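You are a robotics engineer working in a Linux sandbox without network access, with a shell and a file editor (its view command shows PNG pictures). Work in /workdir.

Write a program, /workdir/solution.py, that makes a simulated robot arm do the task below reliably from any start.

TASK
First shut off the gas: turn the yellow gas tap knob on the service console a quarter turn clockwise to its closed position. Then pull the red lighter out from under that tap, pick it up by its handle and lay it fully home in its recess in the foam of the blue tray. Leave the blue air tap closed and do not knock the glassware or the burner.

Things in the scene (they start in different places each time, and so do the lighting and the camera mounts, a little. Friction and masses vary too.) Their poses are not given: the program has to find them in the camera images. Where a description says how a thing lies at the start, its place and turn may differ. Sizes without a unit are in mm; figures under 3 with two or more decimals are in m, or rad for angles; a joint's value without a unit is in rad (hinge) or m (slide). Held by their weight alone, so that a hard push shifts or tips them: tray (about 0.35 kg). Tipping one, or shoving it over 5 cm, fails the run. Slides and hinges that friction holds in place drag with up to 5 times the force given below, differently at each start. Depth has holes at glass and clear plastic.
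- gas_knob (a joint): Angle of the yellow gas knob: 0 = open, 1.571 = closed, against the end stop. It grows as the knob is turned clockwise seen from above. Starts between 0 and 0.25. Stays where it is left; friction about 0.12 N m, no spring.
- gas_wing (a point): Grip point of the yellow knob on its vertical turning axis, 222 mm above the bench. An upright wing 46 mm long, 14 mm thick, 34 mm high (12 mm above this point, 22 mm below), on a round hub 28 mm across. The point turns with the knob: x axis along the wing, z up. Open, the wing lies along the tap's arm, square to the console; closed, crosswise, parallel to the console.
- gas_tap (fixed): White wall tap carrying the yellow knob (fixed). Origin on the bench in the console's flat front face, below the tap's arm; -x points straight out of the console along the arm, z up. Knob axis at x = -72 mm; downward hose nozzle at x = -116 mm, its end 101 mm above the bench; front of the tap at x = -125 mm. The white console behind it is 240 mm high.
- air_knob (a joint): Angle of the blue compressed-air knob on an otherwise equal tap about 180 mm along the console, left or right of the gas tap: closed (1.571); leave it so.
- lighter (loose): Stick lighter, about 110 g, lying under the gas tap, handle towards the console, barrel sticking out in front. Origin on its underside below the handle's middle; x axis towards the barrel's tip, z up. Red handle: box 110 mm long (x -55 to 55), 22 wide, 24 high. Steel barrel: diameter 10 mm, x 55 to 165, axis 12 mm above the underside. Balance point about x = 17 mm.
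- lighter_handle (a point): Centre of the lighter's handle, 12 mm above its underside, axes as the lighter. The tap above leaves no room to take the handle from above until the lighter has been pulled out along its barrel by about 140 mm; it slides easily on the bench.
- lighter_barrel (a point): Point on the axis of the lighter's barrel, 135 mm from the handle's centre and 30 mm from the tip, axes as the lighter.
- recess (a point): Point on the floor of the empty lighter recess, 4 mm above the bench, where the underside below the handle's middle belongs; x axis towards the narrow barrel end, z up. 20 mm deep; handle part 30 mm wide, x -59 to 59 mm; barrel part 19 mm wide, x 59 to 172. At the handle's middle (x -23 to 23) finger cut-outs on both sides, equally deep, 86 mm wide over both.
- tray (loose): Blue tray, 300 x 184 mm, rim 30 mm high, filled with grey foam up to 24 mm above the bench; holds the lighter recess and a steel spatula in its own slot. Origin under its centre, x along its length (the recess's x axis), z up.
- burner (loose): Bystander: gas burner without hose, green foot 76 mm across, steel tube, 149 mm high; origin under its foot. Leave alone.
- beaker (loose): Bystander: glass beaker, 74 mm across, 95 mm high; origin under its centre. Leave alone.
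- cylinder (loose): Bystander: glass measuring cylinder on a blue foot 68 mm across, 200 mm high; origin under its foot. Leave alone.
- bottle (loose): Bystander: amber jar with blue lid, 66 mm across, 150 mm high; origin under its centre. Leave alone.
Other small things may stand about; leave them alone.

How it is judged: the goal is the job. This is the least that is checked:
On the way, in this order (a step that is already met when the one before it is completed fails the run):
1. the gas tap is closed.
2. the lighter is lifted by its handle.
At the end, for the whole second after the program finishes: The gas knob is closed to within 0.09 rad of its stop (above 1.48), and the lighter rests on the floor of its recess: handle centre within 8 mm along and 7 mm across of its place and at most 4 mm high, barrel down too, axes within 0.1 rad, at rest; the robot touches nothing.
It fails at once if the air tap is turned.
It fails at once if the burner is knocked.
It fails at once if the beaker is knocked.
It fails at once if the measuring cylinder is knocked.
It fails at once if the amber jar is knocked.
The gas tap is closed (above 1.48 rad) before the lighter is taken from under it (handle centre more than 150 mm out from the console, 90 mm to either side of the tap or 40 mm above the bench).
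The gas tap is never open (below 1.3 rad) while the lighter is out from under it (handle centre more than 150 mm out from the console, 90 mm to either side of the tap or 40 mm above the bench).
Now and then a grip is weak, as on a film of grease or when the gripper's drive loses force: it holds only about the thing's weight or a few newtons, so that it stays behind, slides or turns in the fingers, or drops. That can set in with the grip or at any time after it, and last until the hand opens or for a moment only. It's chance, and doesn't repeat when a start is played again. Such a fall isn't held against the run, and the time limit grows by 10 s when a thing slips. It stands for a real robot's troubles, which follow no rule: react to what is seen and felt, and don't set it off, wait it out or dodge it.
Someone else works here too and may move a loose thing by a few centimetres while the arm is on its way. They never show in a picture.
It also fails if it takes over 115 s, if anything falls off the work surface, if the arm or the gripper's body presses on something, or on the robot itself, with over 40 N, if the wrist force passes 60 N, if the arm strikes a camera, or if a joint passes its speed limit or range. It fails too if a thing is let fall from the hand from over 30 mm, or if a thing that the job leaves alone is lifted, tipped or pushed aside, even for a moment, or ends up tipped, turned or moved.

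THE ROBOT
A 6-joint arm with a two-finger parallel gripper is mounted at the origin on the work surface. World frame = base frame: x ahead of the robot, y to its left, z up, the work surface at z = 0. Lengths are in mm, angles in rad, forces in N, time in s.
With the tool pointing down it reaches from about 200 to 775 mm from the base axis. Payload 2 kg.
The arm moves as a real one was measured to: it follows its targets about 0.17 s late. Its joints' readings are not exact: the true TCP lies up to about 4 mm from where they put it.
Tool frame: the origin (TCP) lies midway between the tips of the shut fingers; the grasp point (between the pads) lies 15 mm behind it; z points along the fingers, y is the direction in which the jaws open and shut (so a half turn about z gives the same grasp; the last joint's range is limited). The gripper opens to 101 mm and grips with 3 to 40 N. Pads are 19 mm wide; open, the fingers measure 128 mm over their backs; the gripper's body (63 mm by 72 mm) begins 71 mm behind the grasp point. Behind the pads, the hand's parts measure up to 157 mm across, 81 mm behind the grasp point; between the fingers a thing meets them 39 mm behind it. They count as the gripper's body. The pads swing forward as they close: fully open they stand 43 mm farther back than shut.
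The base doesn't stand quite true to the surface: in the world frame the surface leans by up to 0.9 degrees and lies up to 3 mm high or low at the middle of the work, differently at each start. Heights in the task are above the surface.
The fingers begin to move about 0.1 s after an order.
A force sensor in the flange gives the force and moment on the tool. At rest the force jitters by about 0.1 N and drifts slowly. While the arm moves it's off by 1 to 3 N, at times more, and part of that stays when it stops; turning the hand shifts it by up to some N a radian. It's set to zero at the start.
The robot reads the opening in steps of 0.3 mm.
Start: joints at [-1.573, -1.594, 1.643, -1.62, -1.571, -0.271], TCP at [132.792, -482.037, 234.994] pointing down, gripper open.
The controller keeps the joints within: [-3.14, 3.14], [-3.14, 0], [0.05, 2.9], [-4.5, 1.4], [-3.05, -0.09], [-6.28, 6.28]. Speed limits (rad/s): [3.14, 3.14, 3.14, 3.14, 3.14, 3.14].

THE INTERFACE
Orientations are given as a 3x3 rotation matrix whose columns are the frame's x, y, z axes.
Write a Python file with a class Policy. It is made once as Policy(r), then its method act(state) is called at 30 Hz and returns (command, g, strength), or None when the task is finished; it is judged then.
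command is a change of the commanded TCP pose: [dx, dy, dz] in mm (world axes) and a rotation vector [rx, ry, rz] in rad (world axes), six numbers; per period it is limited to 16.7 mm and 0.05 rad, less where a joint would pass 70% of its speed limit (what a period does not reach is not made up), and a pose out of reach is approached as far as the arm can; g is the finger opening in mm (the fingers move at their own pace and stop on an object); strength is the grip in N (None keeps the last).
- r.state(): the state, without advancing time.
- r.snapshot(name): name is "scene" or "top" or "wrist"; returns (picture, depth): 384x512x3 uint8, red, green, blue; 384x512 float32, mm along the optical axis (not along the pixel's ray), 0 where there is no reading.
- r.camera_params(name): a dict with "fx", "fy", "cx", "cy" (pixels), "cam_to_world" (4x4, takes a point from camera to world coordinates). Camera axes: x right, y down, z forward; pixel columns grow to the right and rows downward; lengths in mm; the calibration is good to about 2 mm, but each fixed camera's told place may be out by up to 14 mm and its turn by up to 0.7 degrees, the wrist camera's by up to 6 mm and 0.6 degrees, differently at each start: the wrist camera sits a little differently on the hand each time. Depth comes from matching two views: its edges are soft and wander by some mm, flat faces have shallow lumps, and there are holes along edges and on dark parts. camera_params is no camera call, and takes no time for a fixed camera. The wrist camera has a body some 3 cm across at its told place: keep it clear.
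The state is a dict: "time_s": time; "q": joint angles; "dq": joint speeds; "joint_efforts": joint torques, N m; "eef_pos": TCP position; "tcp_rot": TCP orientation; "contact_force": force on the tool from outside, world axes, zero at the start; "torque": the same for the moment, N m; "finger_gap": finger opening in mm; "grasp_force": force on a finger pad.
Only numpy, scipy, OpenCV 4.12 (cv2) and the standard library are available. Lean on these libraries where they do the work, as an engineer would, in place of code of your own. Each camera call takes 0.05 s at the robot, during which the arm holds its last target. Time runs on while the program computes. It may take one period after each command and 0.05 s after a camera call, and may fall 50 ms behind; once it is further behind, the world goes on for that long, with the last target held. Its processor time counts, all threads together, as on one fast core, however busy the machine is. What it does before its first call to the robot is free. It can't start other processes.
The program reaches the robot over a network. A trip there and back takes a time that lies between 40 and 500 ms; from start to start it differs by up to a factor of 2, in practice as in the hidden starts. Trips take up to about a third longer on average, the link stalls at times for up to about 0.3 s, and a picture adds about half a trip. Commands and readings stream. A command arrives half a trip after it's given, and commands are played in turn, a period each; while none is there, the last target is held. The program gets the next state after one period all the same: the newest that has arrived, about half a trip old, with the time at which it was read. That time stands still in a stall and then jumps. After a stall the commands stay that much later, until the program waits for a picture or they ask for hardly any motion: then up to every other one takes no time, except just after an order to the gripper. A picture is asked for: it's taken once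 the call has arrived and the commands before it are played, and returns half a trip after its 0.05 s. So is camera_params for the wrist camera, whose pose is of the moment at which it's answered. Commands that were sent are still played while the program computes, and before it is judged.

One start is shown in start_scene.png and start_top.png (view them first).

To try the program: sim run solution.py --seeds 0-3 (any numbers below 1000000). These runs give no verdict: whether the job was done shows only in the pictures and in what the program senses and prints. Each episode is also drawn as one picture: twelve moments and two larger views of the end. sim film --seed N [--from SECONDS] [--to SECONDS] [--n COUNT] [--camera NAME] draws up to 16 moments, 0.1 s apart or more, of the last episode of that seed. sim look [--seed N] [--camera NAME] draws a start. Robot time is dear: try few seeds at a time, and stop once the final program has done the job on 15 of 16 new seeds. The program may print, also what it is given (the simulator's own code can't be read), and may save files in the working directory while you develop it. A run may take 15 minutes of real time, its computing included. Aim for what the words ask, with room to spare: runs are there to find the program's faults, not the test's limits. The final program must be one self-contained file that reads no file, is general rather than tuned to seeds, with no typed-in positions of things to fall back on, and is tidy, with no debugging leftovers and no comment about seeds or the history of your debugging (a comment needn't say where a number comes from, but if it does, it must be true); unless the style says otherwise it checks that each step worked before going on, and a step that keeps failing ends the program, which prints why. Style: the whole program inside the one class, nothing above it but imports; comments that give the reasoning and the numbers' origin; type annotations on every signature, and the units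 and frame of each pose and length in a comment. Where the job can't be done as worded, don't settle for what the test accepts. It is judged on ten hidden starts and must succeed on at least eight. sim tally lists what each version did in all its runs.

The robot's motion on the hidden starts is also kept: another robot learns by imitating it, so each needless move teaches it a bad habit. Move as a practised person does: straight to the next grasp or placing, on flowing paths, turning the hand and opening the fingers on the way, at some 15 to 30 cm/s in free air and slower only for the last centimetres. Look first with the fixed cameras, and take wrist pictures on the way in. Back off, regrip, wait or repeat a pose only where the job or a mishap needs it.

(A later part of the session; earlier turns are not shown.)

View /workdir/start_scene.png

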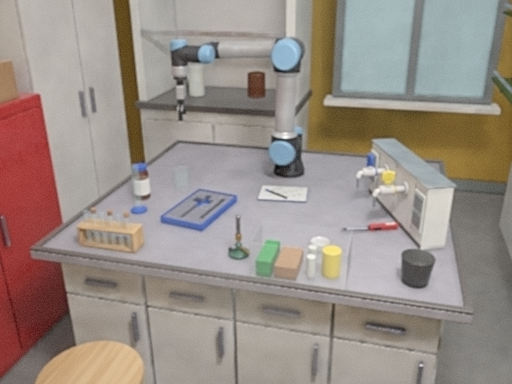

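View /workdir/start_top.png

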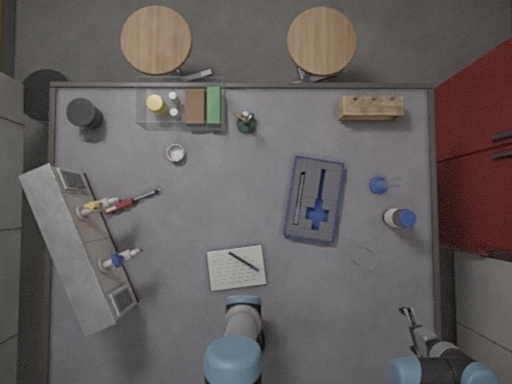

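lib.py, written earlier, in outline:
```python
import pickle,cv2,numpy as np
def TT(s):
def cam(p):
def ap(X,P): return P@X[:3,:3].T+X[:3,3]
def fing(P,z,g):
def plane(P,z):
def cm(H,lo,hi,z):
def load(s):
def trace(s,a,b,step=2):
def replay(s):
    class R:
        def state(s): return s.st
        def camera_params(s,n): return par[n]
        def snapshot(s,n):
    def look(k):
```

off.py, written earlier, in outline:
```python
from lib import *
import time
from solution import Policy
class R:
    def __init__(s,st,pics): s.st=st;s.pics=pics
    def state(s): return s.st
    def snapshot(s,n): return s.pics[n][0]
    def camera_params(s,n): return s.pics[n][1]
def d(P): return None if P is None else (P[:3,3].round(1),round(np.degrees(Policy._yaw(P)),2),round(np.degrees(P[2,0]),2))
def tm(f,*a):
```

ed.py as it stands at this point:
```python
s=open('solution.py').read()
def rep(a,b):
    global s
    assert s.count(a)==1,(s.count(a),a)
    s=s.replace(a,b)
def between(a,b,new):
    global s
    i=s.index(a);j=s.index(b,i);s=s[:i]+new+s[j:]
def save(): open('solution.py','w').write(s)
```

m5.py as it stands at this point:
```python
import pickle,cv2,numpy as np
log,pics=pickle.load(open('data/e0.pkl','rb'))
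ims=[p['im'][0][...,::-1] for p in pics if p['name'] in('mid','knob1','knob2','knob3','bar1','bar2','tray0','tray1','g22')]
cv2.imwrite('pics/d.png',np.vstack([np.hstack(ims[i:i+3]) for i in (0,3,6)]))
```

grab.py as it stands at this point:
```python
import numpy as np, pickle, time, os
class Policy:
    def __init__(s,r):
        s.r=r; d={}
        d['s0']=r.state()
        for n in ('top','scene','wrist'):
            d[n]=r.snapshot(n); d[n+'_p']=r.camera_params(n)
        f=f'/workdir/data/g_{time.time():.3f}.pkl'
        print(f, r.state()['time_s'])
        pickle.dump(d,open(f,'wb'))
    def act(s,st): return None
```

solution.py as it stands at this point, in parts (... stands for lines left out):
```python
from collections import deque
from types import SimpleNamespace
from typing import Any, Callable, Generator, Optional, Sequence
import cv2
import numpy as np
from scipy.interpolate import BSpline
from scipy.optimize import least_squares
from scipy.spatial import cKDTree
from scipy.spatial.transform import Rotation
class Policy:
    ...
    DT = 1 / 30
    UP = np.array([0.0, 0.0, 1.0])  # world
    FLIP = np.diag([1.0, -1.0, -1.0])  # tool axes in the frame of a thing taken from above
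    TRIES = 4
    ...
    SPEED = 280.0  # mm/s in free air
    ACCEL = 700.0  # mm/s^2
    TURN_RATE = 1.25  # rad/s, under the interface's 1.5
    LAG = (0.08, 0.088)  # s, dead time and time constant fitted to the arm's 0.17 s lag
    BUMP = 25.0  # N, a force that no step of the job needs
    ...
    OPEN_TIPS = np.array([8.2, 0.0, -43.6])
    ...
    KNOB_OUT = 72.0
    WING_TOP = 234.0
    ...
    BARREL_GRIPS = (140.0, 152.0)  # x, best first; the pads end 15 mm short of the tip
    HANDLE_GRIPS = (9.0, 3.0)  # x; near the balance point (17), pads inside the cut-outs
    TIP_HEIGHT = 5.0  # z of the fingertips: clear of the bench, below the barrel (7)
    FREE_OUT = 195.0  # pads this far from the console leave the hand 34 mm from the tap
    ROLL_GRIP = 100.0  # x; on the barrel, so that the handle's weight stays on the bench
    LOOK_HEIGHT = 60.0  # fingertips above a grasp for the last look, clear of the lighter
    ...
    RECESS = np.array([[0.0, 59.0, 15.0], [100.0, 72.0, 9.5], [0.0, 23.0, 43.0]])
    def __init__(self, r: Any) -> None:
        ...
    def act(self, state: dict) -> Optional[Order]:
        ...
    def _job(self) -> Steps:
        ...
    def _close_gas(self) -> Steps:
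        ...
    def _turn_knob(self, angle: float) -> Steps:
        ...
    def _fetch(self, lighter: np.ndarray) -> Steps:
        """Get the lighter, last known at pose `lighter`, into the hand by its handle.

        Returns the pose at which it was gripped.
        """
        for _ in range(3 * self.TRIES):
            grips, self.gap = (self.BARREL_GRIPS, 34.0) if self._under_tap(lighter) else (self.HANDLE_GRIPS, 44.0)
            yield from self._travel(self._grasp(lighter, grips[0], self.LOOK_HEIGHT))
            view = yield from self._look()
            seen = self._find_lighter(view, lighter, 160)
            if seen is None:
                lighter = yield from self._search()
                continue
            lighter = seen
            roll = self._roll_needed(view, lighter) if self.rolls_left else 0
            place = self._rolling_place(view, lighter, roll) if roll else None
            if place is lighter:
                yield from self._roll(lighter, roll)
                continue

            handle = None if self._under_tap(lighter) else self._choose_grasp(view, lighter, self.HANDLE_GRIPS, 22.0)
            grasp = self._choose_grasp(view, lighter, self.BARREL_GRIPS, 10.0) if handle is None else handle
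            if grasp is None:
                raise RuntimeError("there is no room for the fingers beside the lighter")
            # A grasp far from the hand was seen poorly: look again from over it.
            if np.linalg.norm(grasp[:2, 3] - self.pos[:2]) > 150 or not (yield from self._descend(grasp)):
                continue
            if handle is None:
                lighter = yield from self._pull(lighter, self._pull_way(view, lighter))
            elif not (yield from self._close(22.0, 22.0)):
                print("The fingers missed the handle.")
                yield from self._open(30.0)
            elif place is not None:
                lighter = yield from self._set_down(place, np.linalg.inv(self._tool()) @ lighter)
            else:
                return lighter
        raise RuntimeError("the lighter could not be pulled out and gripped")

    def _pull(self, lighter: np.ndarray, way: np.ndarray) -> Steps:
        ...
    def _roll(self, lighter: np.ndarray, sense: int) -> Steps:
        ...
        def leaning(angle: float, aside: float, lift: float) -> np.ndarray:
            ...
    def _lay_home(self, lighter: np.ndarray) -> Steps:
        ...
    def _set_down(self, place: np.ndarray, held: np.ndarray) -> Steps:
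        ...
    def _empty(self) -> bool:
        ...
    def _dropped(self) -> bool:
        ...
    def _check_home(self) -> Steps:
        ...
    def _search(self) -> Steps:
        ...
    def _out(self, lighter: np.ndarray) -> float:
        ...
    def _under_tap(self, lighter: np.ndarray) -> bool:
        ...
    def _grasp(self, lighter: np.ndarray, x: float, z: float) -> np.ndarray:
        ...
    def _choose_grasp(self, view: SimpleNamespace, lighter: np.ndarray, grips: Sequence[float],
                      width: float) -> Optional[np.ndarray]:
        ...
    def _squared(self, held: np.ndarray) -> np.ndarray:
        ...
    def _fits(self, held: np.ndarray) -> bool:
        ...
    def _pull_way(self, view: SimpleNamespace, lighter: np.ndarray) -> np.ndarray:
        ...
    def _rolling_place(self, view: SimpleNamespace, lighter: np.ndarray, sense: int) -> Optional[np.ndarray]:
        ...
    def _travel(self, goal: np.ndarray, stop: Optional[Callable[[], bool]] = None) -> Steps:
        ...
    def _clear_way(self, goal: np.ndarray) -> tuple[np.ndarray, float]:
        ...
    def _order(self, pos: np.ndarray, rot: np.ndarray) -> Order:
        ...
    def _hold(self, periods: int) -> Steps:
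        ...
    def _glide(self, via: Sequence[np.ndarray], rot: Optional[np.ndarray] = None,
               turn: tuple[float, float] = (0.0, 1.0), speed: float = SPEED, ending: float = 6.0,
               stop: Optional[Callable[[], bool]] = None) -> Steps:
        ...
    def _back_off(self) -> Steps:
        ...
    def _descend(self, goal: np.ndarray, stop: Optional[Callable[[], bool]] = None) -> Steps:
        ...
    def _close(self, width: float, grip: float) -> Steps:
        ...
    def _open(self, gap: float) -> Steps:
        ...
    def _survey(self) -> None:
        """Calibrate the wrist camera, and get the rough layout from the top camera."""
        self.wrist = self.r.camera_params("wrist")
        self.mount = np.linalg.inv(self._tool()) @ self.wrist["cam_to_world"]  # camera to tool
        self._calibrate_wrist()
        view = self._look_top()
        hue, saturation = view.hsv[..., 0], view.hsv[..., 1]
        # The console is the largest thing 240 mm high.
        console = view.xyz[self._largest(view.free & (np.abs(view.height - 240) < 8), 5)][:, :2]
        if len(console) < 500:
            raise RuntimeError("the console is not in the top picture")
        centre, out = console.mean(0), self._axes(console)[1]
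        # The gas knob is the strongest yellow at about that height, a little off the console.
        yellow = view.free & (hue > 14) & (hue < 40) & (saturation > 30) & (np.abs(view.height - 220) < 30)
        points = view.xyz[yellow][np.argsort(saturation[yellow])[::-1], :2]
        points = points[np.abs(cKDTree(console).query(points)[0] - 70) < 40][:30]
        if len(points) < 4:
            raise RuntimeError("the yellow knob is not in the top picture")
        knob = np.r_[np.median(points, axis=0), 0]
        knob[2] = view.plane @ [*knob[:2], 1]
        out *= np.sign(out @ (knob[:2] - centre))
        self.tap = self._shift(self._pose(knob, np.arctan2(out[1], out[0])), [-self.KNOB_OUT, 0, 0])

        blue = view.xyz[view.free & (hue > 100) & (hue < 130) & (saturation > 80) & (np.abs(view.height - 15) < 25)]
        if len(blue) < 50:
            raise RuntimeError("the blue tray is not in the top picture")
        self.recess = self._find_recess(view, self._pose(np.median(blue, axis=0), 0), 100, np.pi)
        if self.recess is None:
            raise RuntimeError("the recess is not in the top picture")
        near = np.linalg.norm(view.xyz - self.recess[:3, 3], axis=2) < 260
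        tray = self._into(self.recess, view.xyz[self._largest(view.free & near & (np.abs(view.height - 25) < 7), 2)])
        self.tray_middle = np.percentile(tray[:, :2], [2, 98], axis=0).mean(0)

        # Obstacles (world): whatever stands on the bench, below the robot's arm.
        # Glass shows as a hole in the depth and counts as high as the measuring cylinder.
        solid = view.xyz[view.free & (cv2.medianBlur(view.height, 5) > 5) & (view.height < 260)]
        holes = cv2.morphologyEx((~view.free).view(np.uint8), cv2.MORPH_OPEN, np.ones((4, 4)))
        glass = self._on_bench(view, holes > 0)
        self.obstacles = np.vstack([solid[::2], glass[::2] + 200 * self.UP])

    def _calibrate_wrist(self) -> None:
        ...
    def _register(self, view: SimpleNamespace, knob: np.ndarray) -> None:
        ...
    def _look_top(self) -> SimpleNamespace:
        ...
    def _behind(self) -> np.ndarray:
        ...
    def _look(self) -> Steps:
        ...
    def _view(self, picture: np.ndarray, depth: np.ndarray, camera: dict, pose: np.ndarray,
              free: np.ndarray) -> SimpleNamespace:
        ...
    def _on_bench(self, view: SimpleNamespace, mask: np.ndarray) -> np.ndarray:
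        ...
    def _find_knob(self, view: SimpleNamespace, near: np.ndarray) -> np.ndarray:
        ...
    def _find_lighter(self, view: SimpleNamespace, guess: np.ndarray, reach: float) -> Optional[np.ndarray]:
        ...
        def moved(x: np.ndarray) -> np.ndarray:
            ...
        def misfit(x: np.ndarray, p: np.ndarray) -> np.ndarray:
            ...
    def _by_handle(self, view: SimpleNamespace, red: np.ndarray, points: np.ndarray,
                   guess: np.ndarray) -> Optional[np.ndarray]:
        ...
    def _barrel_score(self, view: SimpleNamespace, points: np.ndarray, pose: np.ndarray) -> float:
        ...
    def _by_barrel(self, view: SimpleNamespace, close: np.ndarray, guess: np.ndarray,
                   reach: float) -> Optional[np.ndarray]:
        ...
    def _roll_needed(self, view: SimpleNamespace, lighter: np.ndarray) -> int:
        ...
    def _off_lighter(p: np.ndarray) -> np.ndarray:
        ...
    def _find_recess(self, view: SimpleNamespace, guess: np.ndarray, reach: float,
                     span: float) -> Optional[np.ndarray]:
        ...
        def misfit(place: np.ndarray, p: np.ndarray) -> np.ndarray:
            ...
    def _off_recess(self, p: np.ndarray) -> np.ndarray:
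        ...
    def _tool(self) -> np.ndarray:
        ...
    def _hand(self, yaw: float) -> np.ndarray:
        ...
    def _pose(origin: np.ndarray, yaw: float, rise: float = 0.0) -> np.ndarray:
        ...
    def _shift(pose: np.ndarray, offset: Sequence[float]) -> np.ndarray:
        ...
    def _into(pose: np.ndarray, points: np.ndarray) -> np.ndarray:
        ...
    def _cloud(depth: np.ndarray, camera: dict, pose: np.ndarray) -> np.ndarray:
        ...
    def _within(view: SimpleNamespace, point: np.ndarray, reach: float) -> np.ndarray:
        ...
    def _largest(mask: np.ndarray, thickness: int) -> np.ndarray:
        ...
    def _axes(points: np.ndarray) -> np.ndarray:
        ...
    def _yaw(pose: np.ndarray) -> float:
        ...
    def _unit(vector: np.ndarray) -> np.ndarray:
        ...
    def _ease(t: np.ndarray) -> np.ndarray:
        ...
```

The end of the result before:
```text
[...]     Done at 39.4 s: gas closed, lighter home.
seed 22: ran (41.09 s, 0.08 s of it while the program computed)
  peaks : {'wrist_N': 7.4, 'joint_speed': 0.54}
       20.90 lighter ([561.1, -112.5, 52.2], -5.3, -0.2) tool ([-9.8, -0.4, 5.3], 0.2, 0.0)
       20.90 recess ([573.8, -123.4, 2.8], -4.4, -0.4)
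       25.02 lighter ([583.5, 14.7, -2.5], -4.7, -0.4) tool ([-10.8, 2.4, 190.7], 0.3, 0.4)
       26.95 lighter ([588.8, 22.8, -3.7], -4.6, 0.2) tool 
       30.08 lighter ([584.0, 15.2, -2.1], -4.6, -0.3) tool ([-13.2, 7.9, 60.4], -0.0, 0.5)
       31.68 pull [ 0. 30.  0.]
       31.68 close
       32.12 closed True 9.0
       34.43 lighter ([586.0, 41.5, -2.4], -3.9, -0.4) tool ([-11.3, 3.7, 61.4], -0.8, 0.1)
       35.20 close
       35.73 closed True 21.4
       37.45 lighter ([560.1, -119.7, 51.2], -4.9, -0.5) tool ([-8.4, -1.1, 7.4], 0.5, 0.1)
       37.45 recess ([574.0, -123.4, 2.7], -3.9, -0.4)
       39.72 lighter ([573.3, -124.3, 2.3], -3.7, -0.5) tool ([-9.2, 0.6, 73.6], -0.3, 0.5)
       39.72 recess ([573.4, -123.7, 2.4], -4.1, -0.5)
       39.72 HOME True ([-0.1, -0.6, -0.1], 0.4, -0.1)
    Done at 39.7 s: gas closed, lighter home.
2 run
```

```bash
cd /workdir; sed -i 's/(self.BARREL_GRIPS, 34.0)/(self.BARREL_GRIPS, 32.0)/' solution.py; python3 - <<'E'
import ast
t=ast.parse(open('solution.py').read())
for n in ast.walk(t):
    if isinstance(n,ast.FunctionDef):
        assert n.returns is not None and all(a.annotation or a.arg=='self' for a in n.args.args),n.name
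    assert not isinstance(n,ast.Lambda)
print([type(n).__name__ for n in t.body])
from lib import *
L=load(23)['log'];t=np.array([l[0]['time_s'] for l in L]);P=np.array([l[0]['eef_pos'] for l in L])
g=np.arange(0,t[-1],.25);Q=np.c_[[np.interp(g,t,P[:,i]) for i in range(3)]].T;print((np.linalg.norm(np.diff(Q,axis=0),axis=1)/2.5).round().astype(int))
E
grep -nE "DBG|seed" solution.py; awk 'length>120' solution.py; md5sum solution.py; sim run solution.py --seeds 100-115 > final.txt; grep -v "printed\|drawn" final.txt | sed 's/(forces smoothed.*limit)//'; grep drawn final.txt | head -2
```

```text
['ImportFrom', 'ImportFrom', 'ImportFrom', 'Import', 'Import', 'ImportFrom', 'ImportFrom', 'ImportFrom', 'ImportFrom', 'ClassDef']
[ 0  0  0  0  0  7 22 28 28 28 28 28 28 28 28 28 28 27 17  3  2  0  8 12  5  0  0  0  0  0  0  0  0  0  0  0  0  0  5 15 12 16 14 14 16 24 26 15  3  2  1 10  8  3  0  0  5 16 19 11  3  4 15 19 20  5
  3  0  5 10  5  1  0  1 13 24 27 28 28 21  6  3  0  6 10  9  5  1  3 14]
483493ea6e9cef00c0388d1a36521c14  solution.py
seed 100: ran (24.6 s, 0.14 s of it while the program computed)
  peaks : {'wrist_N': 9.46, 'joint_speed': 0.55}
    Done at 23.2 s: gas closed, lighter home.
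seed 101: ran (24.99 s, 0.07 s of it while the program computed)
  peaks : {'wrist_N': 9.25, 'joint_speed': 0.54}
    Done at 23.6 s: gas closed, lighter home.
seed 102: ran (24.45 s, 0.19 s of it while the program computed)
  peaks : {'wrist_N': 7.94, 'joint_speed': 0.57}; upsets: ['tray was moved 26 mm at 19.1 s']
    Done at 23.0 s: gas closed, lighter home.
seed 103: ran (25.48 s, 0.22 s of it while the program computed)
  peaks : {'wrist_N': 5.27, 'joint_speed': 0.48}; upsets: ['tray was moved 18 mm at 20.3 s']
    Done at 24.0 s: gas closed, lighter home.
seed 104: ran (25.83 s, 0.07 s of it while the program computed)
  peaks : {'wrist_N': 5.21, 'joint_speed': 0.53}
    Done at 24.4 s: gas closed, lighter home.
seed 105: ran (25.12 s, 0.25 s of it while the program computed)
  peaks : {'wrist_N': 12.95, 'joint_speed': 0.54}; upsets: ['tray was moved 29 mm at 19.8 s']
    Done at 23.7 s: gas closed, lighter home.
seed 106: ran (25.07 s, 0.08 s of it while the program computed)
  peaks : {'wrist_N': 8.85, 'joint_speed': 0.54}
    Done at 23.7 s: gas closed, lighter home.
seed 107: ran (24.64 s, 0.12 s of it while the program computed)
  peaks : {'wrist_N': 14.64, 'joint_speed': 0.6}
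    Done at 23.2 s: gas closed, lighter home.
seed 108: ran (27.14 s, 0.07 s of it while the program computed)
  peaks : {'wrist_N': 7.56, 'joint_speed': 0.51}; upsets: ['tray was moved 27 mm at 14.3 s']
    The lighter slipped out of the fingers.
    Done at 25.7 s: gas closed, lighter home.
seed 109: ran (24.43 s, 0.07 s of it while the program computed)
  peaks : {'wrist_N': 10.44, 'joint_speed': 0.46}
    Done at 23.1 s: gas closed, lighter home.
seed 110: ran (1.99 s, 0.05 s of it while the program computed)
  peaks : {'wrist_N': 0.02, 'joint_speed': 0.0}
    Giving up at 0.0 s: the recess is not in the top picture
seed 111: ran (25.2 s, 0.13 s of it while the program computed)
  peaks : {'wrist_N': 9.06, 'joint_speed': 0.54}
    Done at 23.8 s: gas closed, lighter home.
seed 112: ran (25.23 s, 0.18 s of it while the program computed)
  peaks : {'wrist_N': 6.7, 'joint_speed': 0.52}
    Done at 23.8 s: gas closed, lighter home.
seed 113: ran (24.72 s, 0.07 s of it while the program computed)
  peaks : {'wrist_N': 7.11, 'joint_speed': 0.55}
    Done at 23.3 s: gas closed, lighter home.
seed 114: ran (23.78 s, 0.11 s of it while the program computed)
  peaks : {'wrist_N': 6.87, 'joint_speed': 0.57}
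    Done at 22.4 s: gas closed, lighter home.
seed 115: ran (24.72 s, 0.06 s of it while the program computed)
  peaks : {'wrist_N': 12.69, 'joint_speed': 0.49}
    Done at 23.3 s: gas closed, lighter home.
16 run
seed 100 drawn, picture: /workdir/pics/film_84_100.png
seed 101 drawn, picture: /workdir/pics/film_84_101.png
```

```bash
cd /workdir; sed -i "s/('top','scene','wrist')/('top','wrist')/" grab.py; for r in 110-110 200-229; do sim run grab.py --seeds $r > log.txt; grep -E "^seed .*ran|pkl" log.txt | paste - - | sed -E 's/^seed ([0-9]+):.*(\/workdir\S+pkl).*/mv \2 data\/s\1.pkl/' | sh; done; cat > sv.py <<'E'
from lib import *
import glob,sys
from solution import Policy
from off import R
for f in sorted(glob.glob('data/s*.pkl'),key=lambda f:int(f[6:-4])):
    D=pickle.load(open(f,'rb'));p=Policy(R(D['s0'],{n:(D[n],D[n+'_p']) for n in('top','wrist')}))
    try:p._survey();print(f,d(p.tap),d(p.recess),p.tray_middle.round())
    except RuntimeError as e:print(f,e)
D=pickle.load(open('data/s110.pkl','rb'));p=Policy(R(D['s0'],{n:(D[n],D[n+'_p']) for n in('top','wrist')}));p.wrist=None;v=p._look_top()
b=v.free&(v.hsv[...,0]>100)&(v.hsv[...,0]<130)&(v.hsv[...,1]>80)&(abs(v.height-15)<25);print(b.sum(),np.median(v.xyz[b],0),v.noise,v.plane)
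im=D['top'][0][...,::-1].copy();m=im.copy();m[b]=(0,255,255)
cv2.imwrite('pics/d.png',np.hstack([im,m,cm(v.height,-5,35,v.free)]))
E
OMP_NUM_THREADS=1 python3 sv.py
```

View /workdir/pics/d.png

```text
data/s0.pkl ([428.4, 485.7, 11.9], -101.62, -0.0) ([381.4, -237.5, 9.9], -19.14, -0.44) [55. 21.]
data/s1.pkl ([330.8, 389.0, -6.4], -63.24, -0.0) ([462.6, -214.2, -10.0], 9.49, -0.74) [54. 20.]
data/s2.pkl ([418.6, 425.9, 13.4], -91.45, -0.0) ([609.7, -159.2, 10.3], -5.49, 0.2) [56. 20.]
data/s3.pkl ([451.5, 317.4, 8.2], -78.66, -0.0) ([519.1, -265.0, 14.2], -19.8, 0.68) [56. 20.]
data/s4.pkl ([391.1, 344.4, -9.6], -74.09, -0.0) ([488.4, -246.5, -6.9], 7.63, -0.71) [55. 19.]
data/s5.pkl ([506.5, 470.0, -3.3], -77.19, -0.0) ([541.1, -178.5, -8.0], 0.83, -0.06) [53. 19.]
data/s6.pkl ([528.9, 467.1, 2.3], -85.34, -0.0) ([590.3, -282.6, 7.8], 5.46, -0.48) [55. 18.]
data/s7.pkl ([416.8, 387.2, 1.0], -75.44, -0.0) ([468.5, -177.1, -0.4], -10.98, 0.74) [56. 18.]
data/s8.pkl ([553.4, 433.7, 2.6], -74.71, -0.0) ([454.3, -245.3, 8.5], 16.18, -0.38) [56. 18.]
data/s9.pkl ([579.1, 334.9, -3.6], -87.63, -0.0) ([530.4, -274.9, 4.3], -8.93, -0.43) [56. 21.]
data/s10.pkl ([419.2, 382.2, 8.1], -90.74, -0.0) ([464.1, -197.6, 2.5], -11.18, -1.07) [56. 19.]
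data/s11.pkl ([537.4, 322.6, -4.5], -114.11, -0.0) ([406.9, -323.3, 1.3], 19.28, -0.15) [53. 20.]
data/s110.pkl the recess is not in the top picture
data/s200.pkl ([539.3, 356.6, 4.4], -95.39, -0.0) ([547.2, -276.7, 12.5], -18.51, 0.79) [56. 20.]
data/s201.pkl ([556.5, 423.4, -2.9], -95.64, -0.0) ([451.7, -351.1, -9.0], 11.99, 0.48) [55. 20.]
data/s202.pkl ([403.0, 440.9, 1.8], -83.78, -0.0) ([588.8, -166.6, 3.8], -15.47, 0.24) [56. 19.]
data/s203.pkl ([515.3, 419.7, 6.2], -73.67, -0.0) ([417.8, -210.1, 7.5], 10.22, 0.18) [55. 20.]
data/s204.pkl ([566.8, 311.6, 3.7], -102.29, -0.0) ([503.3, -196.4, 6.1], -0.54, 0.4) [55. 20.]
data/s205.pkl ([544.0, 349.8, 2.2], -98.33, -0.0) ([502.0, -123.0, 4.4], -12.85, 0.6) [55. 19.]
data/s206.pkl ([359.5, 301.7, -14.4], -72.23, -0.0) ([471.5, -328.2, -8.3], 3.73, 0.18) [56. 20.]
data/s207.pkl ([346.6, 317.6, 7.7], -70.07, -0.0) ([552.2, -179.5, 10.4], -6.35, -0.78) [56. 20.]
data/s208.pkl ([377.5, 402.3, -1.9], -68.16, -0.0) ([487.6, -130.2, -0.2], -18.73, -0.34) [54. 20.]
data/s209.pkl ([378.9, 404.3, -5.9], -73.85, -0.0) ([462.0, -277.7, 4.4], -15.33, -0.08) [55. 19.]
data/s210.pkl ([400.5, 313.5, -4.7], -69.2, -0.0) ([549.0, -173.4, 5.8], 17.91, -0.27) [54. 20.]
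data/s211.pkl ([465.3, 411.2, -4.4], -74.55, -0.0) ([575.5, -193.4, -5.1], -17.19, -0.57) [55. 20.]
data/s212.pkl ([342.2, 380.6, -5.2], -69.49, -0.0) ([496.5, -209.2, 1.3], -8.15, 0.91) [56. 20.]
data/s213.pkl ([445.6, 497.4, 5.1], -71.05, -0.0) ([474.8, -114.1, 4.3], -3.04, 0.18) [54. 20.]
data/s214.pkl ([402.7, 362.2, 2.1], -87.12, -0.0) ([568.7, -253.5, 5.2], 2.85, 0.61) [55. 19.]
data/s215.pkl ([573.8, 358.6, -3.8], -83.66, -0.0) ([573.9, -234.9, 2.5], 9.54, -0.97) [55. 19.]
data/s216.pkl ([350.2, 442.4, 4.2], -79.49, -0.0) ([504.4, -109.7, 10.8], -4.23, -0.28) [55. 20.]
data/s217.pkl ([394.9, 366.4, -8.6], -82.48, -0.0) ([511.1, -255.9, -3.0], 3.31, -0.01) [53. 19.]
data/s218.pkl ([395.4, 348.0, 8.9], -72.59, -0.0) ([583.9, -266.0, 19.5], -1.7, -0.6) [55. 20.]
data/s219.pkl ([371.4, 418.2, -2.5], -78.45, -0.0) ([536.6, -222.1, -5.4], 17.74, -0.27) [55. 20.]
data/s220.pkl ([377.0, 431.0, -0.4], -64.89, -0.0) ([596.4, -91.9, -1.1], -0.44, 0.38) [56. 20.]
data/s221.pkl ([523.5, 273.8, -1.4], -107.98, -0.0) ([521.9, -228.0, 2.7], 14.44, -0.3) [54. 20.]
data/s222.pkl ([486.6, 443.6, -10.4], -69.62, -0.0) ([575.5, -187.3, -0.4], 10.1, -0.55) [57. 19.]
data/s223.pkl ([372.4, 317.3, 4.5], -74.83, -0.0) ([533.3, -240.3, 6.9], 6.37, 1.15) [54. 22.]
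data/s224.pkl ([552.6, 324.3, -12.7], -103.43, -0.0) ([504.1, -328.1, -10.0], 6.95, -0.81) [55. 20.]
data/s225.pkl ([551.8, 345.6, 0.0], -110.06, -0.0) ([455.5, -305.3, 8.8], 14.62, -0.53) [55. 20.]
data/s226.pkl ([482.5, 471.3, 0.2], -58.05, -0.0) ([536.1, -118.8, 8.1], -18.13, -0.29) [54. 20.]
data/s227.pkl ([372.6, 316.1, 7.0], -71.44, -0.0) ([486.4, -135.5, 6.3], 3.05, -0.45) [55. 20.]
data/s228.pkl ([483.6, 478.4, 11.6], -81.49, -0.0) ([390.1, -334.0, 12.9], 16.5, -0.09) [54. 19.]
data/s229.pkl ([555.3, 481.9, 8.7], -97.78, -0.0) ([398.0, -283.0, 7.4], 11.44, -0.44) [54. 19.]
222 [ 587.92 -424.78    6.45] 2.9412230379646647 [ 0.01 -0.   -4.89]
```

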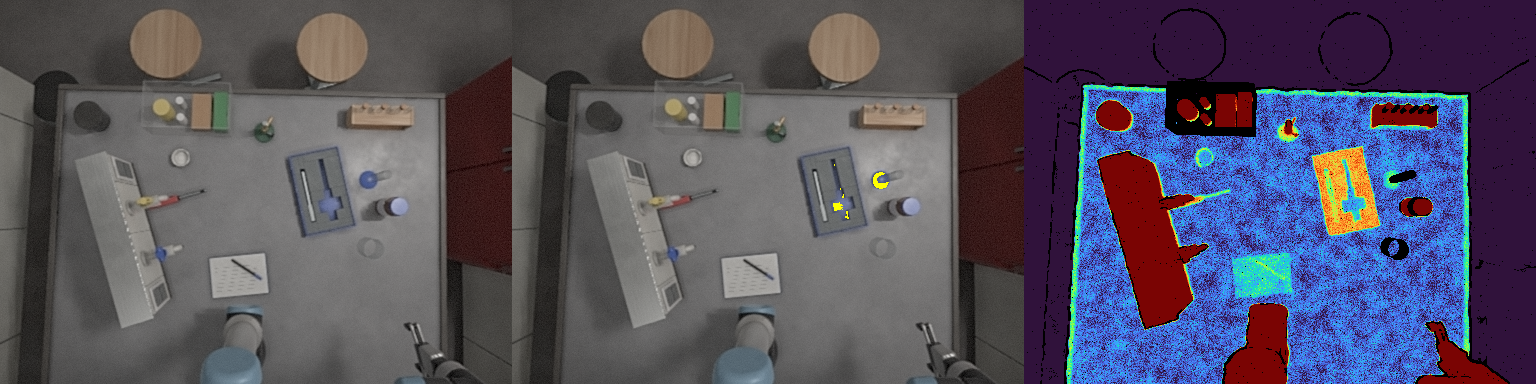

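```bash
cd /workdir; cat > p16.py <<'E'
from ed import *
between("        blue = view.xyz[","        # Obstacles (world)",'''        # Glare can bleach the tray's blue, so it is known by its height and its size.
        tray = view.xyz[self._largest(view.free & (np.abs(smooth - 25) < 9), 4)]
        if len(tray) < 500:
            raise RuntimeError("the tray is not in the top picture")
        middle, sides, _ = cv2.minAreaRect(tray[:, :2].copy())
        if np.abs(np.sort(sides) - [184, 300]).max() > 70:
            raise RuntimeError("nothing of the tray's size is in the top picture")
        self.recess = self._find_recess(view, self._pose(np.r_[middle, 0], 0), 100, np.pi)
        if self.recess is None:
            raise RuntimeError("the recess is not in the top picture")
        self.tray_middle = np.percentile(self._into(self.recess, tray)[:, :2], [2, 98], axis=0).mean(0)

''')
rep("(cv2.medianBlur(view.height, 5) > 5)","(smooth > 5)")
rep("        # The console is the largest thing 240 mm high.\n","        smooth = cv2.medianBlur(view.height, 5)\n        # The console is the largest thing 240 mm high.\n")
rep("view.free & (np.abs(view.height - 240) < 8), 5)","view.free & (np.abs(smooth - 240) < 8), 3)")
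save()
E
python3 p16.py; cat > sv.py <<'E'
from lib import *
import glob,sys
from solution import Policy
from off import R
mar=cv2.minAreaRect;S=[]
cv2.minAreaRect=lambda p:(S.append(mar(p)[1]),mar(p))[1]
for f in sorted(glob.glob('data/s*.pkl'),key=lambda f:int(f[6:-4])):
    D=pickle.load(open(f,'rb'));p=Policy(R(D['s0'],{n:(D[n],D[n+'_p']) for n in('top','wrist')}))
    try:p._survey();print(f[5:-4],d(p.tap)[:2],d(p.recess)[:2],p.tray_middle.round(),np.sort(S[-1]).round(),round(p._look_top().noise,1),len(p.obstacles))
    except RuntimeError as e:print(f,e)
E
OMP_NUM_THREADS=1 python3 sv.py
```

```text
s0 ([428.4, 485.7, 11.9], -101.61) ([381.4, -237.5, 9.9], -19.14) [55. 21.] [194. 307.] 2.8 15671
s1 ([330.8, 389.0, -6.4], -63.25) ([462.6, -214.2, -9.4], 9.49) [54. 20.] [193. 308.] 2.7 16225
s2 ([418.6, 425.9, 13.4], -91.48) ([609.7, -159.2, 10.3], -5.49) [56. 20.] [190. 307.] 2.7 15771
s3 ([451.5, 317.5, 8.2], -78.72) ([519.1, -265.0, 13.8], -19.8) [55. 19.] [189. 303.] 2.8 14885
s4 ([391.0, 344.4, -9.6], -74.02) ([488.4, -246.5, -6.7], 7.63) [55. 19.] [192. 303.] 2.9 15359
s5 ([506.7, 470.1, -3.3], -77.31) ([541.1, -178.5, -7.5], 0.83) [53. 19.] [188. 304.] 2.8 15583
s6 ([529.0, 467.1, 2.3], -85.37) ([590.3, -282.6, 7.8], 5.46) [55. 18.] [192. 306.] 2.8 16575
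s7 ([416.6, 387.2, 1.0], -75.31) ([468.5, -177.1, -0.5], -10.98) [56. 18.] [191. 308.] 2.8 15736
s8 ([553.4, 433.7, 2.6], -74.74) ([454.3, -245.3, 8.6], 16.18) [56. 19.] [191. 307.] 2.9 15293
s9 ([579.1, 334.9, -3.6], -87.66) ([530.4, -274.9, 4.2], -8.93) [56. 21.] [193. 305.] 2.8 15463
s10 ([419.1, 382.2, 8.1], -90.66) ([464.1, -197.6, 2.4], -11.18) [56. 19.] [189. 305.] 2.7 14966
s11 ([537.5, 322.6, -4.5], -114.21) ([406.9, -323.3, 1.3], 19.28) [53. 20.] [191. 305.] 2.9 14884
s110 ([482.0, 375.7, -2.0], -71.23) ([516.0, -299.7, 1.0], 12.85) [55. 20.] [194. 303.] 2.9 15581
s200 ([539.5, 356.6, 4.4], -95.53) ([547.2, -276.7, 12.7], -18.51) [56. 20.] [191. 303.] 2.8 15629
s201 ([556.4, 423.4, -2.9], -95.58) ([451.7, -351.1, -8.9], 11.99) [55. 19.] [195. 304.] 2.8 15580
s202 ([402.9, 440.9, 1.8], -83.75) ([588.8, -166.6, 3.7], -15.47) [56. 19.] [190. 307.] 2.8 16000
s203 ([515.3, 419.7, 6.2], -73.66) ([417.8, -210.1, 7.5], 10.22) [55. 20.] [191. 303.] 2.8 15814
s204 ([566.8, 311.6, 3.7], -102.33) ([503.3, -196.4, 6.1], -0.54) [55. 19.] [186. 300.] 2.8 15247
s205 ([544.0, 349.8, 2.2], -98.36) ([502.0, -123.0, 4.1], -12.85) [56. 20.] [192. 305.] 2.8 15953
s206 ([359.5, 301.7, -14.4], -72.3) ([471.5, -328.2, -8.3], 3.73) [56. 21.] [193. 303.] 2.9 15179
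s207 ([346.6, 317.6, 7.7], -70.08) ([552.2, -179.5, 10.6], -6.35) [56. 19.] [190. 306.] 2.8 15595
s208 ([377.5, 402.3, -1.9], -68.14) ([487.6, -130.2, -0.7], -18.73) [54. 20.] [192. 303.] 2.8 15769
s209 ([378.8, 404.3, -5.9], -73.77) ([462.0, -277.7, 4.4], -15.34) [55. 19.] [192. 307.] 2.8 16077
s210 ([400.4, 313.5, -4.7], -69.14) ([549.0, -173.4, 6.3], 17.91) [55. 20.] [189. 305.] 2.9 15444
s211 ([465.5, 411.3, -4.4], -74.64) ([575.5, -193.4, -4.8], -17.19) [55. 20.] [191. 305.] 2.8 15479
s212 ([342.2, 380.6, -5.2], -69.49) ([496.5, -209.2, 1.3], -8.15) [57. 19.] [194. 304.] 2.7 15997
s213 ([445.6, 497.4, 5.1], -71.03) ([474.8, -114.1, 4.3], -3.04) [54. 20.] [188. 307.] 3.0 15424
s214 ([402.6, 362.2, 2.1], -87.05) ([568.7, -253.5, 4.7], 2.85) [56. 19.] [189. 305.] 2.8 15729
s215 ([573.9, 358.6, -3.8], -83.73) ([573.9, -234.9, 2.4], 9.54) [55. 18.] [194. 303.] 2.9 15776
s216 ([350.0, 442.3, 4.2], -79.29) ([504.4, -109.7, 10.6], -4.23) [56. 20.] [189. 306.] 2.9 15646
s217 ([395.0, 366.4, -8.6], -82.53) ([511.1, -255.9, -3.7], 3.31) [53. 19.] [194. 303.] 2.8 15644
s218 ([395.4, 348.0, 8.9], -72.6) ([583.9, -266.0, 19.6], -1.7) [55. 21.] [189. 302.] 2.7 15641
s219 ([371.2, 418.2, -2.5], -78.36) ([536.6, -222.1, -5.6], 17.74) [55. 20.] [190. 305.] 2.8 16364
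s220 ([377.1, 431.1, -0.4], -64.95) ([596.4, -91.9, -0.9], -0.44) [55. 20.] [189. 302.] 2.8 16114
s221 ([523.4, 273.8, -1.4], -107.89) ([521.9, -228.0, 3.3], 14.44) [54. 20.] [191. 303.] 2.7 15785
s222 ([486.5, 443.6, -10.4], -69.58) ([575.5, -187.3, -0.6], 10.1) [57. 18.] [191. 303.] 2.9 16038
s223 ([372.4, 317.3, 4.5], -74.87) ([533.3, -240.3, 6.9], 6.37) [54. 22.] [191. 304.] 2.8 15329
s224 ([552.5, 324.3, -12.7], -103.4) ([504.1, -328.1, -9.9], 6.95) [55. 20.] [194. 310.] 2.7 16024
s225 ([551.9, 345.6, 0.0], -110.17) ([455.5, -305.3, 8.7], 14.62) [55. 20.] [191. 304.] 2.9 15196
s226 ([482.4, 471.2, 0.2], -57.97) ([536.1, -118.8, 8.1], -18.13) [55. 20.] [192. 303.] 2.8 15662
s227 ([372.6, 316.1, 7.0], -71.41) ([486.4, -135.5, 6.8], 3.05) [55. 20.] [193. 304.] 2.8 16014
s228 ([483.5, 478.4, 11.6], -81.42) ([390.1, -334.0, 12.7], 16.5) [54. 19.] [193. 303.] 2.8 15866
s229 ([555.2, 481.9, 8.7], -97.71) ([398.0, -283.0, 7.7], 11.44) [55. 19.] [192. 308.] 2.9 15317
```

```bash
cd /workdir; md5sum solution.py; (sim run solution.py --seeds 110-110; sim run solution.py --seeds 300-315) > final.txt; grep -v "printed\|drawn" final.txt | sed 's/(forces smoothed.*limit)//'; python3 - <<'E'
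import re,cv2,numpy as np
fs=re.findall(r'picture: (\S+)',open('/workdir/final.txt').read());T=[]
for f in fs:
    im=cv2.imread(f);t=np.hstack([im[675:1060,220:450],im[740:1125,640:1100]]);t=cv2.resize(t,None,fx=.75,fy=.75,interpolation=cv2.INTER_AREA)
    cv2.putText(t,f.split('_')[-1][:-4],(4,18),0,.6,(0,255,255),2);T.append(t)
while len(T)%3:T.append(T[0]*0)
cv2.imwrite('/workdir/pics/d.png',np.vstack([np.hstack(T[i:i+3]) for i in range(0,len(T),3)]))
E
```

View /workdir/pics/d.png

```text
78f0ce0af7c4629c108ce72a1a3aa414  solution.py
seed 110: ran (23.62 s, 0.11 s of it while the program computed)
  peaks : {'wrist_N': 18.92, 'joint_speed': 0.53}
    Done at 22.2 s: gas closed, lighter home.
1 run
seed 300: ran (23.98 s, 0.12 s of it while the program computed)
  peaks : {'wrist_N': 6.58, 'joint_speed': 0.58}; upsets: ['tray was moved 15 mm at 18.9 s']
    Done at 22.6 s: gas closed, lighter home.
seed 301: ran (24.25 s, 0.12 s of it while the program computed)
  peaks : {'wrist_N': 9.34, 'joint_speed': 0.49}; upsets: ['tray was moved 23 mm at 19.1 s']
    Done at 22.8 s: gas closed, lighter home.
seed 302: ran (25.42 s, 0.12 s of it while the program computed)
  peaks : {'wrist_N': 6.09, 'joint_speed': 0.51}; upsets: ['tray was moved 35 mm at 14.7 s']
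    Done at 24.0 s: gas closed, lighter home.
seed 303: ran (24.71 s, 0.05 s of it while the program computed)
  peaks : {'wrist_N': 8.6, 'joint_speed': 0.56}
    Done at 23.3 s: gas closed, lighter home.
seed 304: ran (28.78 s, 0.12 s of it while the program computed)
  peaks : {'wrist_N': 5.77, 'joint_speed': 0.56}
    The lighter slipped out of the fingers.
    Done at 27.4 s: gas closed, lighter home.
seed 305: ran (23.6 s, 0.13 s of it while the program computed)
  peaks : {'wrist_N': 7.32, 'joint_speed': 0.54}; upsets: ['tray was moved 32 mm at 14.1 s']
    Done at 22.2 s: gas closed, lighter home.
seed 306: ran (23.93 s, 0.12 s of it while the program computed)
  peaks : {'wrist_N': 7.07, 'joint_speed': 0.58}; upsets: ['tray was moved 31 mm at 18.8 s']
    Done at 22.5 s: gas closed, lighter home.
seed 307: ran (24.85 s, 0.07 s of it while the program computed)
  peaks : {'wrist_N': 10.96, 'joint_speed': 0.5}
    Done at 23.5 s: gas closed, lighter home.
seed 308: ran (24.17 s, 0.07 s of it while the program computed)
  peaks : {'wrist_N': 7.98, 'joint_speed': 0.48}; upsets: ['tray was moved 21 mm at 10.8 s']
    Done at 22.8 s: gas closed, lighter home.
seed 309: ran (25.41 s, 0.11 s of it while the program computed)
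  peaks : {'wrist_N': 11.47, 'joint_speed': 0.51}
    Done at 23.9 s: gas closed, lighter home.
seed 310: ran (24.25 s, 0.07 s of it while the program computed)
  peaks : {'wrist_N': 5.03, 'joint_speed': 0.45}
    Done at 22.9 s: gas closed, lighter home.
seed 311: ran (24.86 s, 0.07 s of it while the program computed)
  peaks : {'wrist_N': 9.67, 'joint_speed': 0.51}
    Done at 23.5 s: gas closed, lighter home.
seed 312: ran (24.11 s, 0.09 s of it while the program computed)
  peaks : {'wrist_N': 7.13, 'joint_speed': 0.58}; upsets: ['tray was moved 31 mm at 19.3 s']
    Done at 22.7 s: gas closed, lighter home.
seed 313: ran (24.76 s, 0.17 s of it while the program computed)
  peaks : {'wrist_N': 8.04, 'joint_speed': 0.58}; upsets: ['tray was moved 16 mm at 15.0 s']
    Done at 23.3 s: gas closed, lighter home.
seed 314: ran (24.46 s, 0.05 s of it while the program computed)
  peaks : {'wrist_N': 5.44, 'joint_speed': 0.51}; upsets: ['tray was moved 18 mm at 19.5 s']
    Done at 23.1 s: gas closed, lighter home.
seed 315: ran (25.72 s, 0.2 s of it while the program computed)
  peaks : {'wrist_N': 8.07, 'joint_speed': 0.53}
    Done at 24.2 s: gas closed, lighter home.
16 run
```

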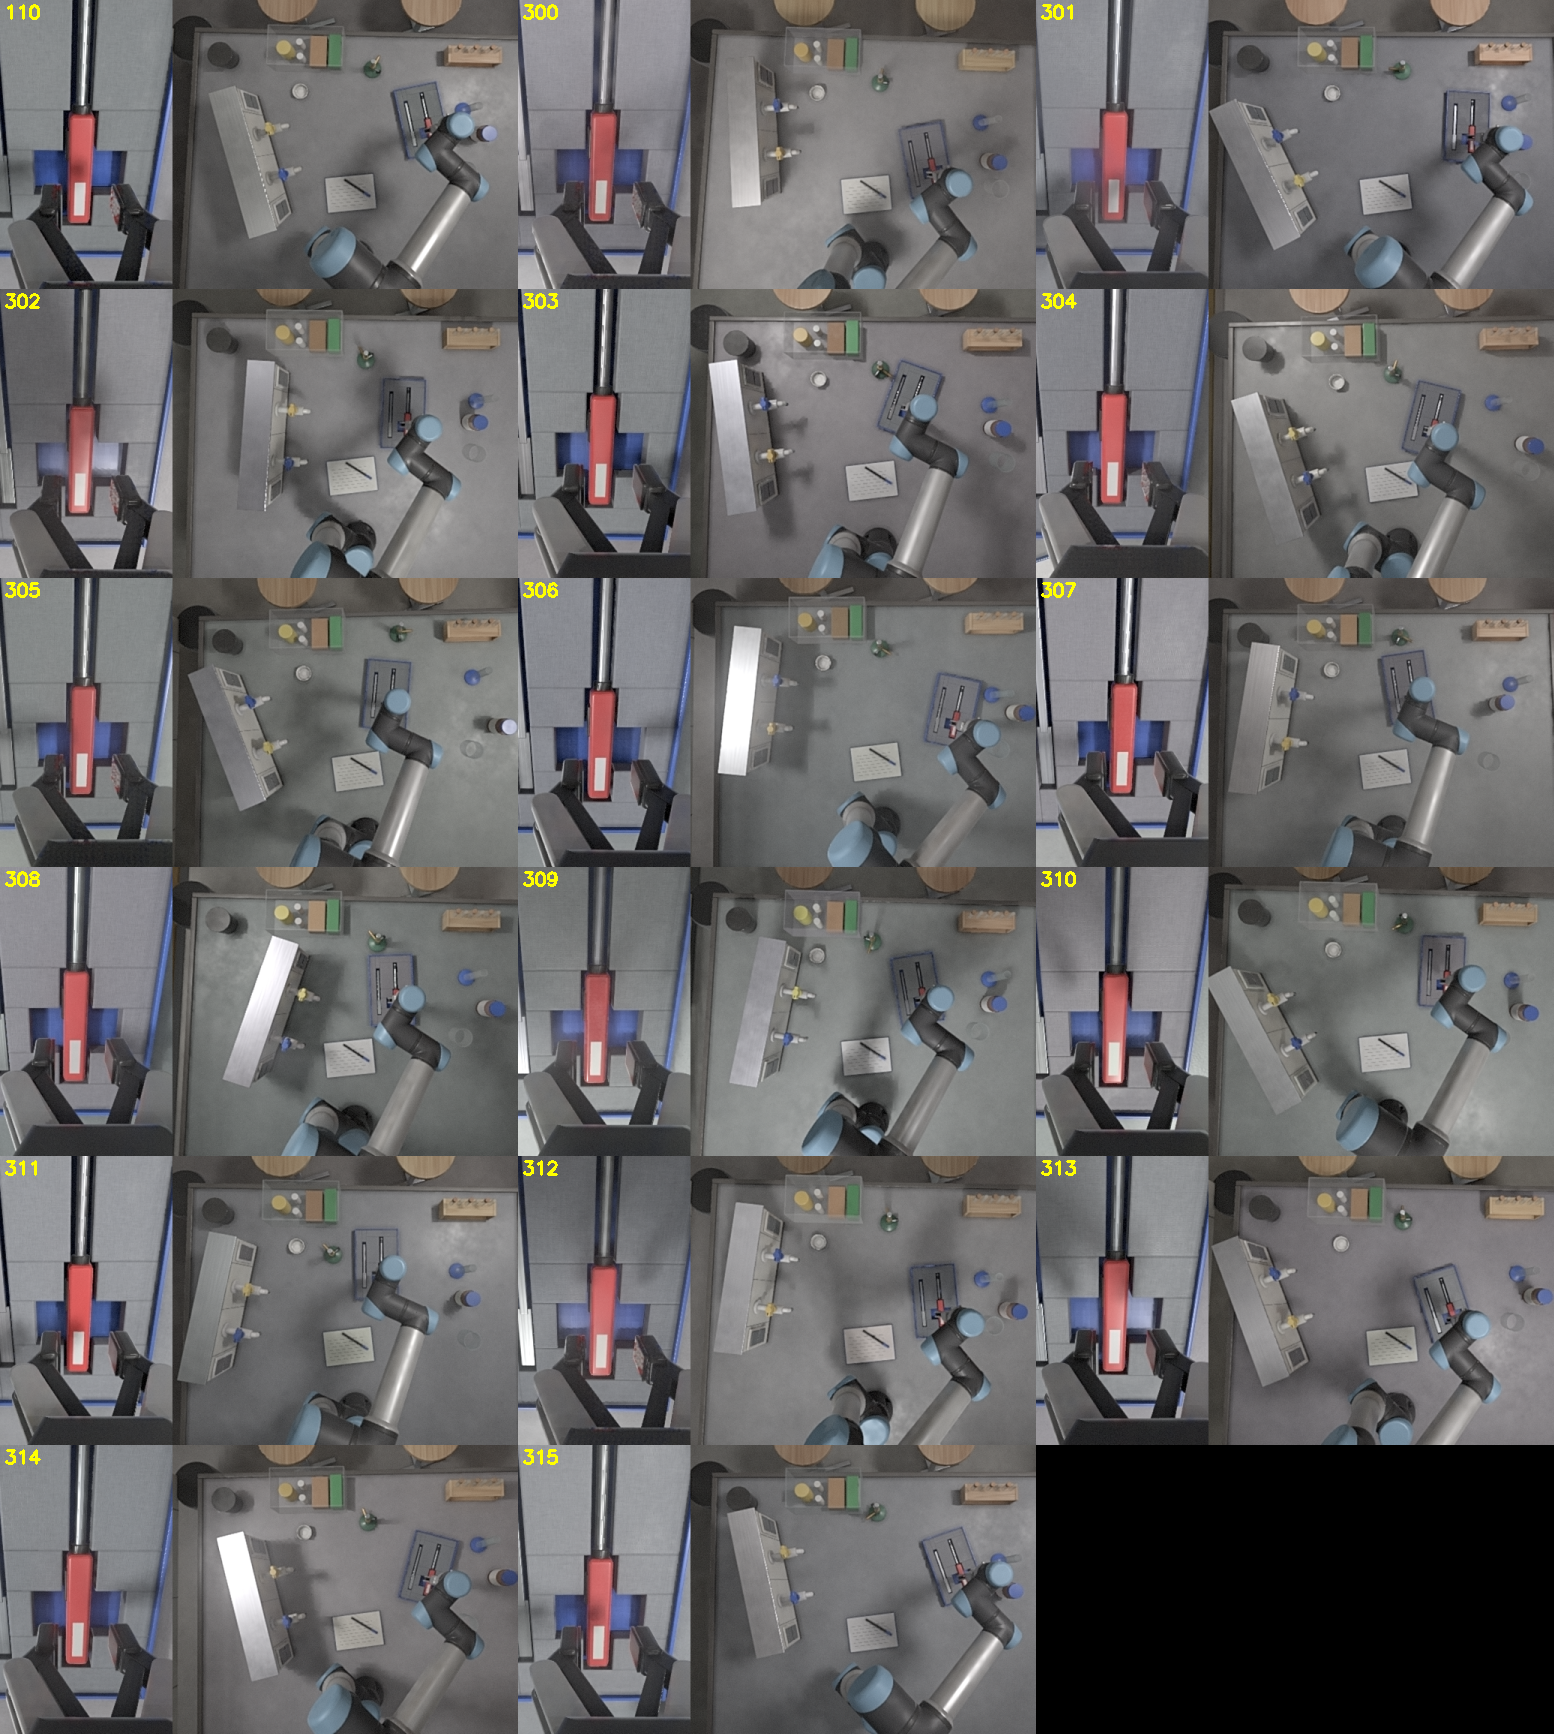

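```bash
cd /workdir; f=$(sim film --seed 311 --from 17 --to 22 --n 12 --camera top | awk '{print $2}'); cp $f pics/d.png; sim tally | tail -30; md5sum solution.py
```

View /workdir/pics/d.png

```text
versions 1-8: 33 runs
version 9, dbg.py: 2 runs, on seeds 0-1; peak wrist force 13 N, highest fall 2 mm, largest shift of a thing to be left alone 0 mm
version 10, dbg.py: 12 runs, on seeds 12-23; peak wrist force 10 N, highest fall 0 mm, largest shift of a thing to be left alone 0 mm
version 11, dbg.py: 4 runs, on seeds 12-15; peak wrist force 13 N, highest fall 42 mm, largest shift of a thing to be left alone 0 mm
version 12, dbg.py: 2 runs, on seeds 12-13; peak wrist force 13 N, highest fall 45 mm, largest shift of a thing to be left alone 0 mm
version 13, dbg.py: 6 runs, on seeds 16-21; peak wrist force 9 N, highest fall 49 mm, largest shift of a thing to be left alone 0 mm
version 14, dbg.py: 3 runs, on seeds 13,20-21; peak wrist force 15 N, highest fall 50 mm, largest shift of a thing to be left alone 0 mm
version 15, dbg.py: 2 runs, on seeds 21-22; peak wrist force 62 N, highest fall 2 mm, largest shift of a thing to be left alone 0 mm
version 16, dbg.py: 2 runs, on seeds 21-22; peak wrist force 62 N, highest fall 0 mm, largest shift of a thing to be left alone 0 mm
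version 17, dbg.py: 2 runs, on seeds 21-22; peak wrist force 7 N, highest fall 1 mm, largest shift of a thing to be left alone 0 mm
version 18, solution.py: 16 runs, on seeds 100-115; peak wrist force 15 N, highest fall 0 mm, largest shift of a thing to be left alone 0 mm
version 19, grab.py: 31 runs, on seeds 110,200-229; peak wrist force 0 N, highest fall 0 mm, largest shift of a thing to be left alone 0 mm
version 20, solution.py as it stands: 17 runs, on seeds 110,300-315; peak wrist force 19 N, highest fall 0 mm, largest shift of a thing to be left alone 0 mm
78f0ce0af7c4629c108ce72a1a3aa414  solution.py
```

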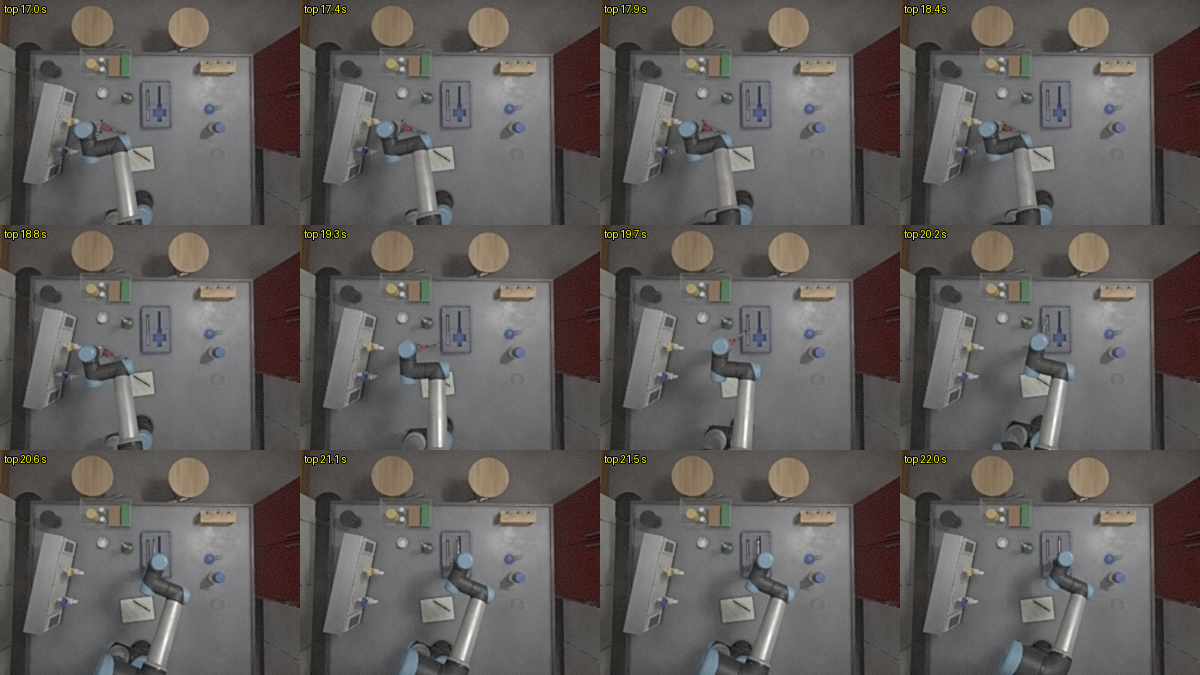

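```bash
cd /workdir && md5sum solution.py && wc -l solution.py && sim tally | tail -60
```

```text
78f0ce0af7c4629c108ce72a1a3aa414  solution.py
1021 solution.py
versions 1-8: 33 runs
version 9, dbg.py: 2 runs, on seeds 0-1; peak wrist force 13 N, highest fall 2 mm, largest shift of a thing to be left alone 0 mm
version 10, dbg.py: 12 runs, on seeds 12-23; peak wrist force 10 N, highest fall 0 mm, largest shift of a thing to be left alone 0 mm
version 11, dbg.py: 4 runs, on seeds 12-15; peak wrist force 13 N, highest fall 42 mm, largest shift of a thing to be left alone 0 mm
version 12, dbg.py: 2 runs, on seeds 12-13; peak wrist force 13 N, highest fall 45 mm, largest shift of a thing to be left alone 0 mm
version 13, dbg.py: 6 runs, on seeds 16-21; peak wrist force 9 N, highest fall 49 mm, largest shift of a thing to be left alone 0 mm
version 14, dbg.py: 3 runs, on seeds 13,20-21; peak wrist force 15 N, highest fall 50 mm, largest shift of a thing to be left alone 0 mm
version 15, dbg.py: 2 runs, on seeds 21-22; peak wrist force 62 N, highest fall 2 mm, largest shift of a thing to be left alone 0 mm
version 16, dbg.py: 2 runs, on seeds 21-22; peak wrist force 62 N, highest fall 0 mm, largest shift of a thing to be left alone 0 mm
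version 17, dbg.py: 2 runs, on seeds 21-22; peak wrist force 7 N, highest fall 1 mm, largest shift of a thing to be left alone 0 mm
version 18, solution.py: 16 runs, on seeds 100-115; peak wrist force 15 N, highest fall 0 mm, largest shift of a thing to be left alone 0 mm
version 19, grab.py: 31 runs, on seeds 110,200-229; peak wrist force 0 N, highest fall 0 mm, largest shift of a thing to be left alone 0 mm
version 20, solution.py as it stands: 17 runs, on seeds 110,300-315; peak wrist force 19 N, highest fall 0 mm, largest shift of a thing to be left alone 0 mm
```

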